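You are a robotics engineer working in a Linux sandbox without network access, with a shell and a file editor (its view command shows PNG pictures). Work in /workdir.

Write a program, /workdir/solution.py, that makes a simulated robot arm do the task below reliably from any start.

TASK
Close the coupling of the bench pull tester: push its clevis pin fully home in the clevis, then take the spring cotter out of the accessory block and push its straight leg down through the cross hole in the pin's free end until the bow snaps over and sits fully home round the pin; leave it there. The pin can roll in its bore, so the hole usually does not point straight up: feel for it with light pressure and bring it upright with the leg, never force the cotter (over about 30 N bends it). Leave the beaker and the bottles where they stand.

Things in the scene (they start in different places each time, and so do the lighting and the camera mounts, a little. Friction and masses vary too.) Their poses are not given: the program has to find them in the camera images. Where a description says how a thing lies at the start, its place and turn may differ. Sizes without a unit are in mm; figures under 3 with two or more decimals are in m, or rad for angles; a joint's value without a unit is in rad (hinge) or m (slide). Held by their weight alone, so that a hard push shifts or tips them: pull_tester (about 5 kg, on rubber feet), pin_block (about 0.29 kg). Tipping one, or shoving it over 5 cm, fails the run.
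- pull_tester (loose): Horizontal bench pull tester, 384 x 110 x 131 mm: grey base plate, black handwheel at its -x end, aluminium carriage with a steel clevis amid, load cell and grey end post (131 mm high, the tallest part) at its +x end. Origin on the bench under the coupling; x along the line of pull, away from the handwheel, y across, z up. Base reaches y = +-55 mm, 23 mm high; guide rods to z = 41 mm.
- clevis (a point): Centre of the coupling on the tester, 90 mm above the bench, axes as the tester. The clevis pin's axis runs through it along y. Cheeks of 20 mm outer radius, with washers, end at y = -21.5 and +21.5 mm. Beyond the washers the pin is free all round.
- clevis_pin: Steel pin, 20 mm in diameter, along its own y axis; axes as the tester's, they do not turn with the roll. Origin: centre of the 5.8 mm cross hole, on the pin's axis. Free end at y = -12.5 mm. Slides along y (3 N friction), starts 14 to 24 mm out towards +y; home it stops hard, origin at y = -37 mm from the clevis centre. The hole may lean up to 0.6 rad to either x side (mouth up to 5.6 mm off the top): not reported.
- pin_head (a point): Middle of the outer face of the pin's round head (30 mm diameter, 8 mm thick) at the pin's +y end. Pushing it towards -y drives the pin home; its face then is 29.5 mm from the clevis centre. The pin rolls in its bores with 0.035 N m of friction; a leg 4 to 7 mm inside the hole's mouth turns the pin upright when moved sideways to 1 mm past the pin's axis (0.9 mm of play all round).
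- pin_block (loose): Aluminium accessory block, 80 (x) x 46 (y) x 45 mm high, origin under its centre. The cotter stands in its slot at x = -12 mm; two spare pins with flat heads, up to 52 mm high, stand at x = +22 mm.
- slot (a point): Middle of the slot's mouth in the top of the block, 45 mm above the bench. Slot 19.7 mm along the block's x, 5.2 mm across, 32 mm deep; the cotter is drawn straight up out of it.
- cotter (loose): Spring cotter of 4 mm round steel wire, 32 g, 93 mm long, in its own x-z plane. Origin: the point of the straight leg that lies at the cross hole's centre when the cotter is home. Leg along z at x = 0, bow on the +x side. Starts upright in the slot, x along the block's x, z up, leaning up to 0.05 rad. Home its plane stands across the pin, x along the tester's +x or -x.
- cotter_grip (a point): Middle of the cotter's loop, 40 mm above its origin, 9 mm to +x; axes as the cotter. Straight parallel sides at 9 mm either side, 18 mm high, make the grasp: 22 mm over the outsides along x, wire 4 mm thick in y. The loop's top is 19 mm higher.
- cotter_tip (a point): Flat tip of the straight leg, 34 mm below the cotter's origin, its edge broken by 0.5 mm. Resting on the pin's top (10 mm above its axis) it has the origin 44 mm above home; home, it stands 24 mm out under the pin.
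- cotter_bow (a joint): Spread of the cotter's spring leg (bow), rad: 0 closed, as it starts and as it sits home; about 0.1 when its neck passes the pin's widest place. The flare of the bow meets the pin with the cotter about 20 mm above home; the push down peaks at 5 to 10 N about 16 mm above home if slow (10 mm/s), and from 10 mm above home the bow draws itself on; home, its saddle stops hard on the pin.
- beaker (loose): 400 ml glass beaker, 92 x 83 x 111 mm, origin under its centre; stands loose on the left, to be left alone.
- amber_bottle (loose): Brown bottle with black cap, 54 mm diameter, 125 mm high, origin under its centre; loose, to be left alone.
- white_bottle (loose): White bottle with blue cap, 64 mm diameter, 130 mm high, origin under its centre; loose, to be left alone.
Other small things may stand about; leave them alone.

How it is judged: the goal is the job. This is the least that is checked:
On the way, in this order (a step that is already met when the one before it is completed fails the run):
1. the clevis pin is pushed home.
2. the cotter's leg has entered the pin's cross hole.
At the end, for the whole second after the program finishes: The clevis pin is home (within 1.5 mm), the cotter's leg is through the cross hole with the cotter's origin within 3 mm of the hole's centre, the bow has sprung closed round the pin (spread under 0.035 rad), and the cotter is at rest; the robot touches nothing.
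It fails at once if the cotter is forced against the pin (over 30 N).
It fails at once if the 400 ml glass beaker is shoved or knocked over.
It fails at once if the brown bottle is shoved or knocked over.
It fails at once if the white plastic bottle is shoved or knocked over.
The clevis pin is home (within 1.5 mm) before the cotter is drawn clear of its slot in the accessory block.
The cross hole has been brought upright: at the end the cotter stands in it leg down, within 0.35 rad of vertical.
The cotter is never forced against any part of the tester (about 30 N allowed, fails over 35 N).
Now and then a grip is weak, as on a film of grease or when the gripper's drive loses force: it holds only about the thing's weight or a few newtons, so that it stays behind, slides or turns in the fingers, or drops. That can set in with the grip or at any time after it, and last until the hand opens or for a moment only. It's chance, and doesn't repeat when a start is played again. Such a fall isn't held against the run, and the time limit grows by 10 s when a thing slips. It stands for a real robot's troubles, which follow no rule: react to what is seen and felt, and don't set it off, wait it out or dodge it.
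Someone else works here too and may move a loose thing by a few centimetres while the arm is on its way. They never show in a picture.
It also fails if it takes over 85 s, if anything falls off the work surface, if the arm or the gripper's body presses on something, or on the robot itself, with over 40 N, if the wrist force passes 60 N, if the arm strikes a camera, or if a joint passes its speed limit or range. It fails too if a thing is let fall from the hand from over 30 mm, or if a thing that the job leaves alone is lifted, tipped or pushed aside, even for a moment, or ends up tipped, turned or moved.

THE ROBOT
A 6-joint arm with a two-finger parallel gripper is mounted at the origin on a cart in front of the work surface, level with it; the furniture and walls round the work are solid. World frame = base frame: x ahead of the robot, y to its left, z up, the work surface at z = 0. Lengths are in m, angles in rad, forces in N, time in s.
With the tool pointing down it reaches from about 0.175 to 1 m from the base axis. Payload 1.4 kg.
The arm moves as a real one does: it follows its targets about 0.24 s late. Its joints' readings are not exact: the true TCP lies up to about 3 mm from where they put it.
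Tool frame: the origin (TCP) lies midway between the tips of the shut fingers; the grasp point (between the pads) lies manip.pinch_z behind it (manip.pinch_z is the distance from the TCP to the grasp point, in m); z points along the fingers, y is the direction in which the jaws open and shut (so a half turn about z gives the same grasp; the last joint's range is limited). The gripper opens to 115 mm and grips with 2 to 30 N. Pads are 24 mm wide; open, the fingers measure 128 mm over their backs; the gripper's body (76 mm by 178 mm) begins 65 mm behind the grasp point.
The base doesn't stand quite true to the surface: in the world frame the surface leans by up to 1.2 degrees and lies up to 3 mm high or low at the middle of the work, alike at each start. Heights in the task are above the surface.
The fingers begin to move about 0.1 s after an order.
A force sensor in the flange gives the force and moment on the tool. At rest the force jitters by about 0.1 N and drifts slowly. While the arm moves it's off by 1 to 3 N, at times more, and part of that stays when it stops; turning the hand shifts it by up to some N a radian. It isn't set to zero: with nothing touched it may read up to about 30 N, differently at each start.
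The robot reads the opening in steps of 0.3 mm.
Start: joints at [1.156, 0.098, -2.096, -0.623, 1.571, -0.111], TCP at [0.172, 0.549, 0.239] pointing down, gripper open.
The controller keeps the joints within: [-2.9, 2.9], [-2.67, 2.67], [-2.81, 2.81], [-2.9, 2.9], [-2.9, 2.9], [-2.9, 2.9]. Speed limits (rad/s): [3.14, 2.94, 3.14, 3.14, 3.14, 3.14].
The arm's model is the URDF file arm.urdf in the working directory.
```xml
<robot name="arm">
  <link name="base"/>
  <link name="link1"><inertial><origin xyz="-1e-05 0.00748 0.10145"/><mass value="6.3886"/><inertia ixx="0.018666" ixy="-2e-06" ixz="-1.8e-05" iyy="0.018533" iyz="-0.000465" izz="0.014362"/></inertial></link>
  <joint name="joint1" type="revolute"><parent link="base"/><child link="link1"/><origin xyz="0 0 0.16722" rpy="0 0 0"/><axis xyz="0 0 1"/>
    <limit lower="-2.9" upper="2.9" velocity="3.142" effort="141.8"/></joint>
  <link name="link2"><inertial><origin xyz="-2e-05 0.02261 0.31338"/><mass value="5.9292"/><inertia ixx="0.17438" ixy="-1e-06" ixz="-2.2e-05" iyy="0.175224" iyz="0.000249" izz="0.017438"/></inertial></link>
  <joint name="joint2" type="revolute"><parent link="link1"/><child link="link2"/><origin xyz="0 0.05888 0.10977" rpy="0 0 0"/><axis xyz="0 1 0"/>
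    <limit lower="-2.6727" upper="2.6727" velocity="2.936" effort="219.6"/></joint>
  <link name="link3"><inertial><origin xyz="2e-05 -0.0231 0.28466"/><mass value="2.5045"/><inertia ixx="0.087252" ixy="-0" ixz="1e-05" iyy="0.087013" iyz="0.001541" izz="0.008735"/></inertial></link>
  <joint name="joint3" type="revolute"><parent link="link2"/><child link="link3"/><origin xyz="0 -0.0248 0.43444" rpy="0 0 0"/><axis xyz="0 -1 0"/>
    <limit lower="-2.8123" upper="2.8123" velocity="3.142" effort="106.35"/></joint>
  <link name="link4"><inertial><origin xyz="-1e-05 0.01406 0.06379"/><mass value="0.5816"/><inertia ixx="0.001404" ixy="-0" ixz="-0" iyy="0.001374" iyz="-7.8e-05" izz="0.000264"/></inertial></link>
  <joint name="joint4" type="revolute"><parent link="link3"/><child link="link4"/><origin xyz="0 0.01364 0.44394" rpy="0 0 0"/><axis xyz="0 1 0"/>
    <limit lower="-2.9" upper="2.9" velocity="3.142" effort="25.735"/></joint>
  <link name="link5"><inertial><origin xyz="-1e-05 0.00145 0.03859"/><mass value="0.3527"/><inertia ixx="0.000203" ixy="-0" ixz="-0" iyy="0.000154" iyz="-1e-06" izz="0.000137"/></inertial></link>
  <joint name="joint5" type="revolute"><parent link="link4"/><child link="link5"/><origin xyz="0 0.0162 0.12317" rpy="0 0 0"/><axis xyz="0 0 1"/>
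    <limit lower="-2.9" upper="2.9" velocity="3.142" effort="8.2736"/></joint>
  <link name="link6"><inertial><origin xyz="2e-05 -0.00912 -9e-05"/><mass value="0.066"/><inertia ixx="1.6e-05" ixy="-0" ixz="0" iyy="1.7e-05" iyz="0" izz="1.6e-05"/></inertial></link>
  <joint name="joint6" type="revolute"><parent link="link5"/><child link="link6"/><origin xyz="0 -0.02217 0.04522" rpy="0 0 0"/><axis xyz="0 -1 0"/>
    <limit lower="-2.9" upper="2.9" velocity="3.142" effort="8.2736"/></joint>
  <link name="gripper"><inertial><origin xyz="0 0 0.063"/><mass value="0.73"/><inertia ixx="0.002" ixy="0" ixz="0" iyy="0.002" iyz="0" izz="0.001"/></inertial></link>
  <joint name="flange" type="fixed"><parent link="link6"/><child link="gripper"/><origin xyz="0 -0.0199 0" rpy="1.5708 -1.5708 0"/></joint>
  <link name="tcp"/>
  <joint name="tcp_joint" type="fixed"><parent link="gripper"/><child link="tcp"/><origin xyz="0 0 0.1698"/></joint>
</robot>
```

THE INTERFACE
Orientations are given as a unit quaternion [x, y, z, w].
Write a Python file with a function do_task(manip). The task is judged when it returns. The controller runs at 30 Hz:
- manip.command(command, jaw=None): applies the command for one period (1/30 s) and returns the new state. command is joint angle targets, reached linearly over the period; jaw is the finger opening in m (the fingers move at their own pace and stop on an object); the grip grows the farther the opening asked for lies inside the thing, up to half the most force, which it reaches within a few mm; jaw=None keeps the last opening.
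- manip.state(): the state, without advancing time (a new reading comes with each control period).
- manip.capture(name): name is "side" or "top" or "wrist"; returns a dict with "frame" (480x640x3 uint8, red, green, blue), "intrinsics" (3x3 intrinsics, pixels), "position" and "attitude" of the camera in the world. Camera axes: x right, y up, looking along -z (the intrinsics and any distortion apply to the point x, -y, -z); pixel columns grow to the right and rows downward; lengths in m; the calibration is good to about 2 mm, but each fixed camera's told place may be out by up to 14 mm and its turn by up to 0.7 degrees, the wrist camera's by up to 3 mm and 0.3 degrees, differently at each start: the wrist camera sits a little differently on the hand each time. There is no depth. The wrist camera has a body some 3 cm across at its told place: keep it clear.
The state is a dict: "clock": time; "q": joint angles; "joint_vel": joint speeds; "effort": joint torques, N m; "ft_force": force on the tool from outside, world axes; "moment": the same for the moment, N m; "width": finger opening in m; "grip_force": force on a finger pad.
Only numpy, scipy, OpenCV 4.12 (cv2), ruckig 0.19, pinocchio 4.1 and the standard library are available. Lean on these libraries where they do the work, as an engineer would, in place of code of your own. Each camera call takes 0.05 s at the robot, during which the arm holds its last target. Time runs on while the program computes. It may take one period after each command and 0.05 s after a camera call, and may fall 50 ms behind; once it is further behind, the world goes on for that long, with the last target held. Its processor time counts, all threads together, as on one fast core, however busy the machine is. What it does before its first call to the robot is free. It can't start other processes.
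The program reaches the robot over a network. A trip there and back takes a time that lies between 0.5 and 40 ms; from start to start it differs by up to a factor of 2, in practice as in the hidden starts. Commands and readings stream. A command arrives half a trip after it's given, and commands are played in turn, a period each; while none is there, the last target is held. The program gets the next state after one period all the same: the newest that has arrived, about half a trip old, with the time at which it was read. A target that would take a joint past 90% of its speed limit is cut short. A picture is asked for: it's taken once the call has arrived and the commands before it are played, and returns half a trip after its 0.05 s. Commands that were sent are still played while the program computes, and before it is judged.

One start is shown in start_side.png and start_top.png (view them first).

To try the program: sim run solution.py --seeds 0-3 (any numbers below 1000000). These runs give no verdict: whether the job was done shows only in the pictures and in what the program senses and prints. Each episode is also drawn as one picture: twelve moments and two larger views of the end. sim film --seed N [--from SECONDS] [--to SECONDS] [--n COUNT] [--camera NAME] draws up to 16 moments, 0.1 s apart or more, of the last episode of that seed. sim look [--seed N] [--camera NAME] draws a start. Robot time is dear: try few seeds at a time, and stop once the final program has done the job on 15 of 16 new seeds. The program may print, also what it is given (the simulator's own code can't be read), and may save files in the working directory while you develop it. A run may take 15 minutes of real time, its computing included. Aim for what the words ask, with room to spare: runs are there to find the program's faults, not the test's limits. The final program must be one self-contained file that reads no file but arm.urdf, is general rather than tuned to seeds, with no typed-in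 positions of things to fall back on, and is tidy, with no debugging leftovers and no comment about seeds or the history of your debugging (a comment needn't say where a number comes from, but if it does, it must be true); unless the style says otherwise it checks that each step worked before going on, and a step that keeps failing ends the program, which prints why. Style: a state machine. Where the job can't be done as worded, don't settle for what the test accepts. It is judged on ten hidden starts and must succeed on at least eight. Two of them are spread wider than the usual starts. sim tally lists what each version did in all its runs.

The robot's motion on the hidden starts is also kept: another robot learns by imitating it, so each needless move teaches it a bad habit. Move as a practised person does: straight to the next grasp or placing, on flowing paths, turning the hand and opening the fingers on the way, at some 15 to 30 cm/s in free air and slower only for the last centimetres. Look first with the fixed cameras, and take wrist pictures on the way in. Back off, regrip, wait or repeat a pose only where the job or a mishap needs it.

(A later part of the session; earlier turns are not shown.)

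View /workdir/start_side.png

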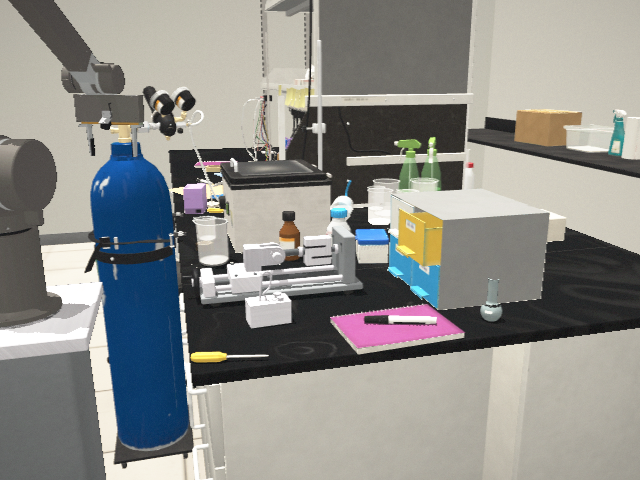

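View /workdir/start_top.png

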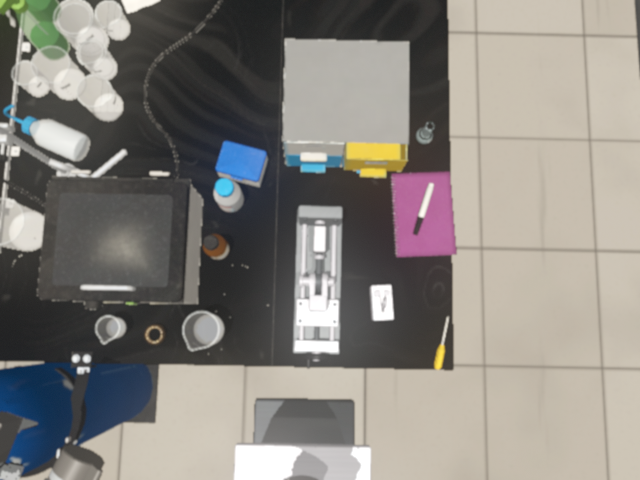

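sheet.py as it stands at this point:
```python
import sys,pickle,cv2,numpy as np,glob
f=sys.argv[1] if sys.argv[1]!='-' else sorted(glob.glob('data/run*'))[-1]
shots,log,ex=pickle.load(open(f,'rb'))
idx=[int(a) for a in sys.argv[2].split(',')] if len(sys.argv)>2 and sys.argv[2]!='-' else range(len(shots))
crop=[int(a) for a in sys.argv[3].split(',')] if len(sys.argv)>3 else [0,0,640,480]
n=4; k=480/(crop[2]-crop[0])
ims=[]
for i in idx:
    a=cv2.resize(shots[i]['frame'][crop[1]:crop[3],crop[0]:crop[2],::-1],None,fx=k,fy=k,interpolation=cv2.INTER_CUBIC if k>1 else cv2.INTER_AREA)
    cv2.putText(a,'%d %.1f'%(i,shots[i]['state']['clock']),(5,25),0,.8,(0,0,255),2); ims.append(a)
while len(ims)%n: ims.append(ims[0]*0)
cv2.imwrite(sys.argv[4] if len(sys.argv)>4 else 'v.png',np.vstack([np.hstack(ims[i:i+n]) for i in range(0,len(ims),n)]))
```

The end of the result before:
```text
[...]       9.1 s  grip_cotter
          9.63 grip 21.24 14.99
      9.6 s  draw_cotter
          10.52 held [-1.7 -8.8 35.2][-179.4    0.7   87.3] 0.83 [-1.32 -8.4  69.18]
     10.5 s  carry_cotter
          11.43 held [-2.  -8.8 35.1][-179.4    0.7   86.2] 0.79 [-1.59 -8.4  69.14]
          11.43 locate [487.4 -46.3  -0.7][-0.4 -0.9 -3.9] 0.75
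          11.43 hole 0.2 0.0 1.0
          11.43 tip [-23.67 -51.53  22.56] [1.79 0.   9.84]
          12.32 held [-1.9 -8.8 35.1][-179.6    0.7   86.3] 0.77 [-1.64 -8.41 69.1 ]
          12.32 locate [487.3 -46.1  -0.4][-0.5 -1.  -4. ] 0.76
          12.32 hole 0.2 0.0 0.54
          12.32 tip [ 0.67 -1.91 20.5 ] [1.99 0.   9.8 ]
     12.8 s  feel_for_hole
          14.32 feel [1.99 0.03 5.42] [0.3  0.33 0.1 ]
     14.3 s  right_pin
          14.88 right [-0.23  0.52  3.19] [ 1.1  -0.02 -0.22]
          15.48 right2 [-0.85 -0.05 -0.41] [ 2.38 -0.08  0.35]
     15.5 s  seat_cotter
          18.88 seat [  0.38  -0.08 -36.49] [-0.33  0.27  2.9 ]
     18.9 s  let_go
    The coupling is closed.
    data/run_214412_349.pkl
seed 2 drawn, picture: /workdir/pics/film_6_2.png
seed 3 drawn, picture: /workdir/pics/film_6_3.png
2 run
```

View /workdir/pics/film_6_3.png

```bash
cd /workdir; python sheet.py data/run_214411_942.pkl 5,8,9,10,11,12,13 200,180,380,420 v1.png;python sheet.py data/run_214412_349.pkl 4,7,8,9,10,11 200,180,380,420 v2.png; python -c "
import cv2,numpy as np
cv2.imwrite('v.png',np.vstack([cv2.imread('v1.png'),cv2.imread('v2.png')]))" || python sheet.py data/run_214411_942.pkl
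```

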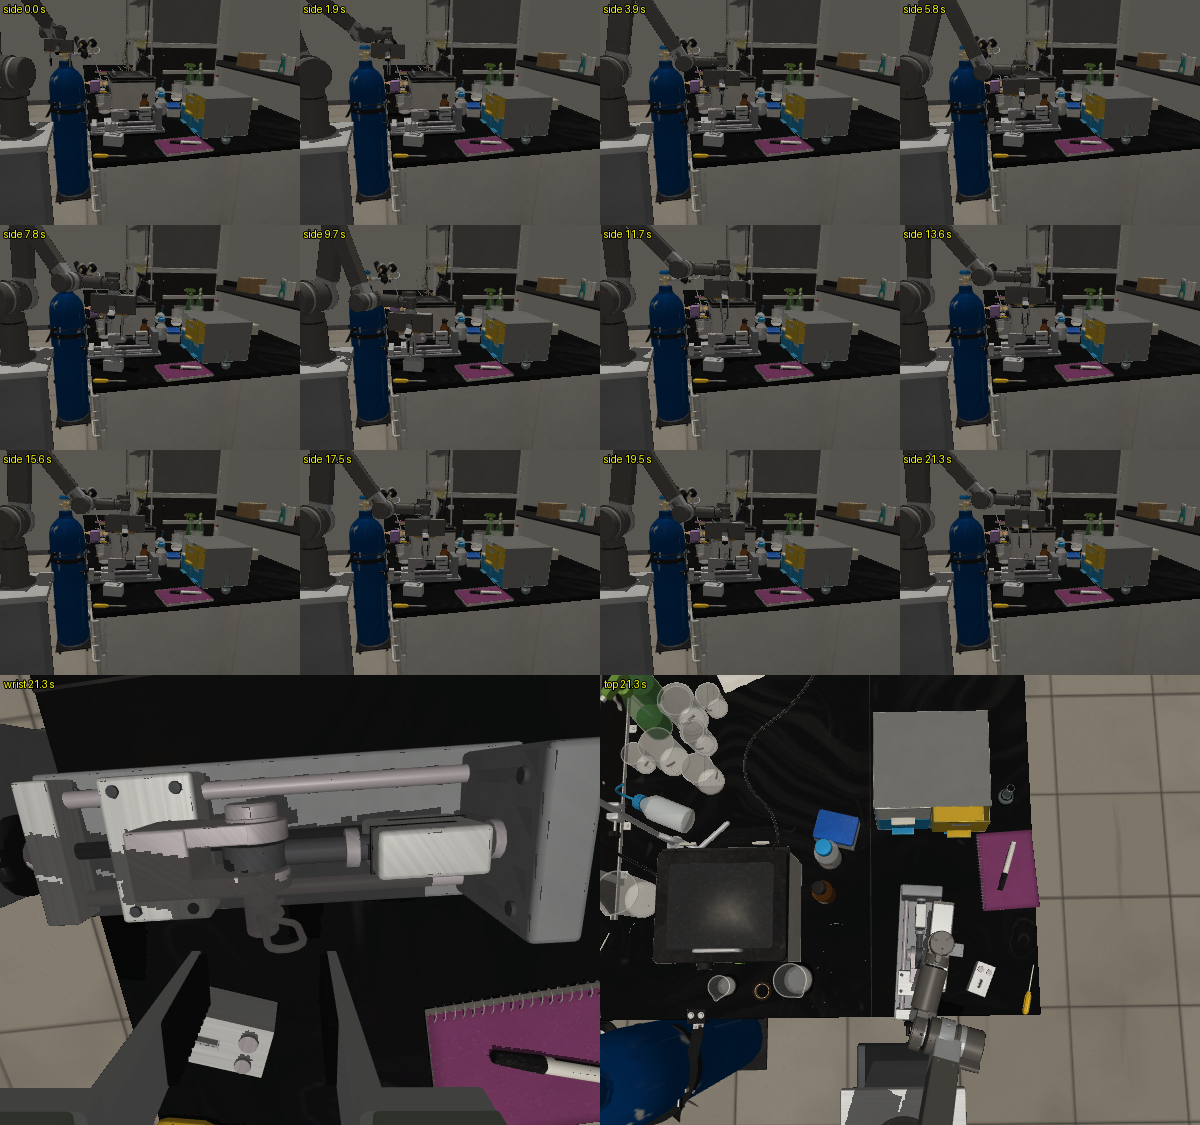

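```text
Traceback (most recent call last):
  File "/workdir/sheet.py", line 9, in <module>
    a=cv2.resize(shots[i]['frame'][crop[1]:crop[3],crop[0]:crop[2],::-1],None,fx=k,fy=k,interpolation=cv2.INTER_CUBIC if k>1 else cv2.INTER_AREA)
                 ~~~~~^^^
IndexError: list index out of range
```

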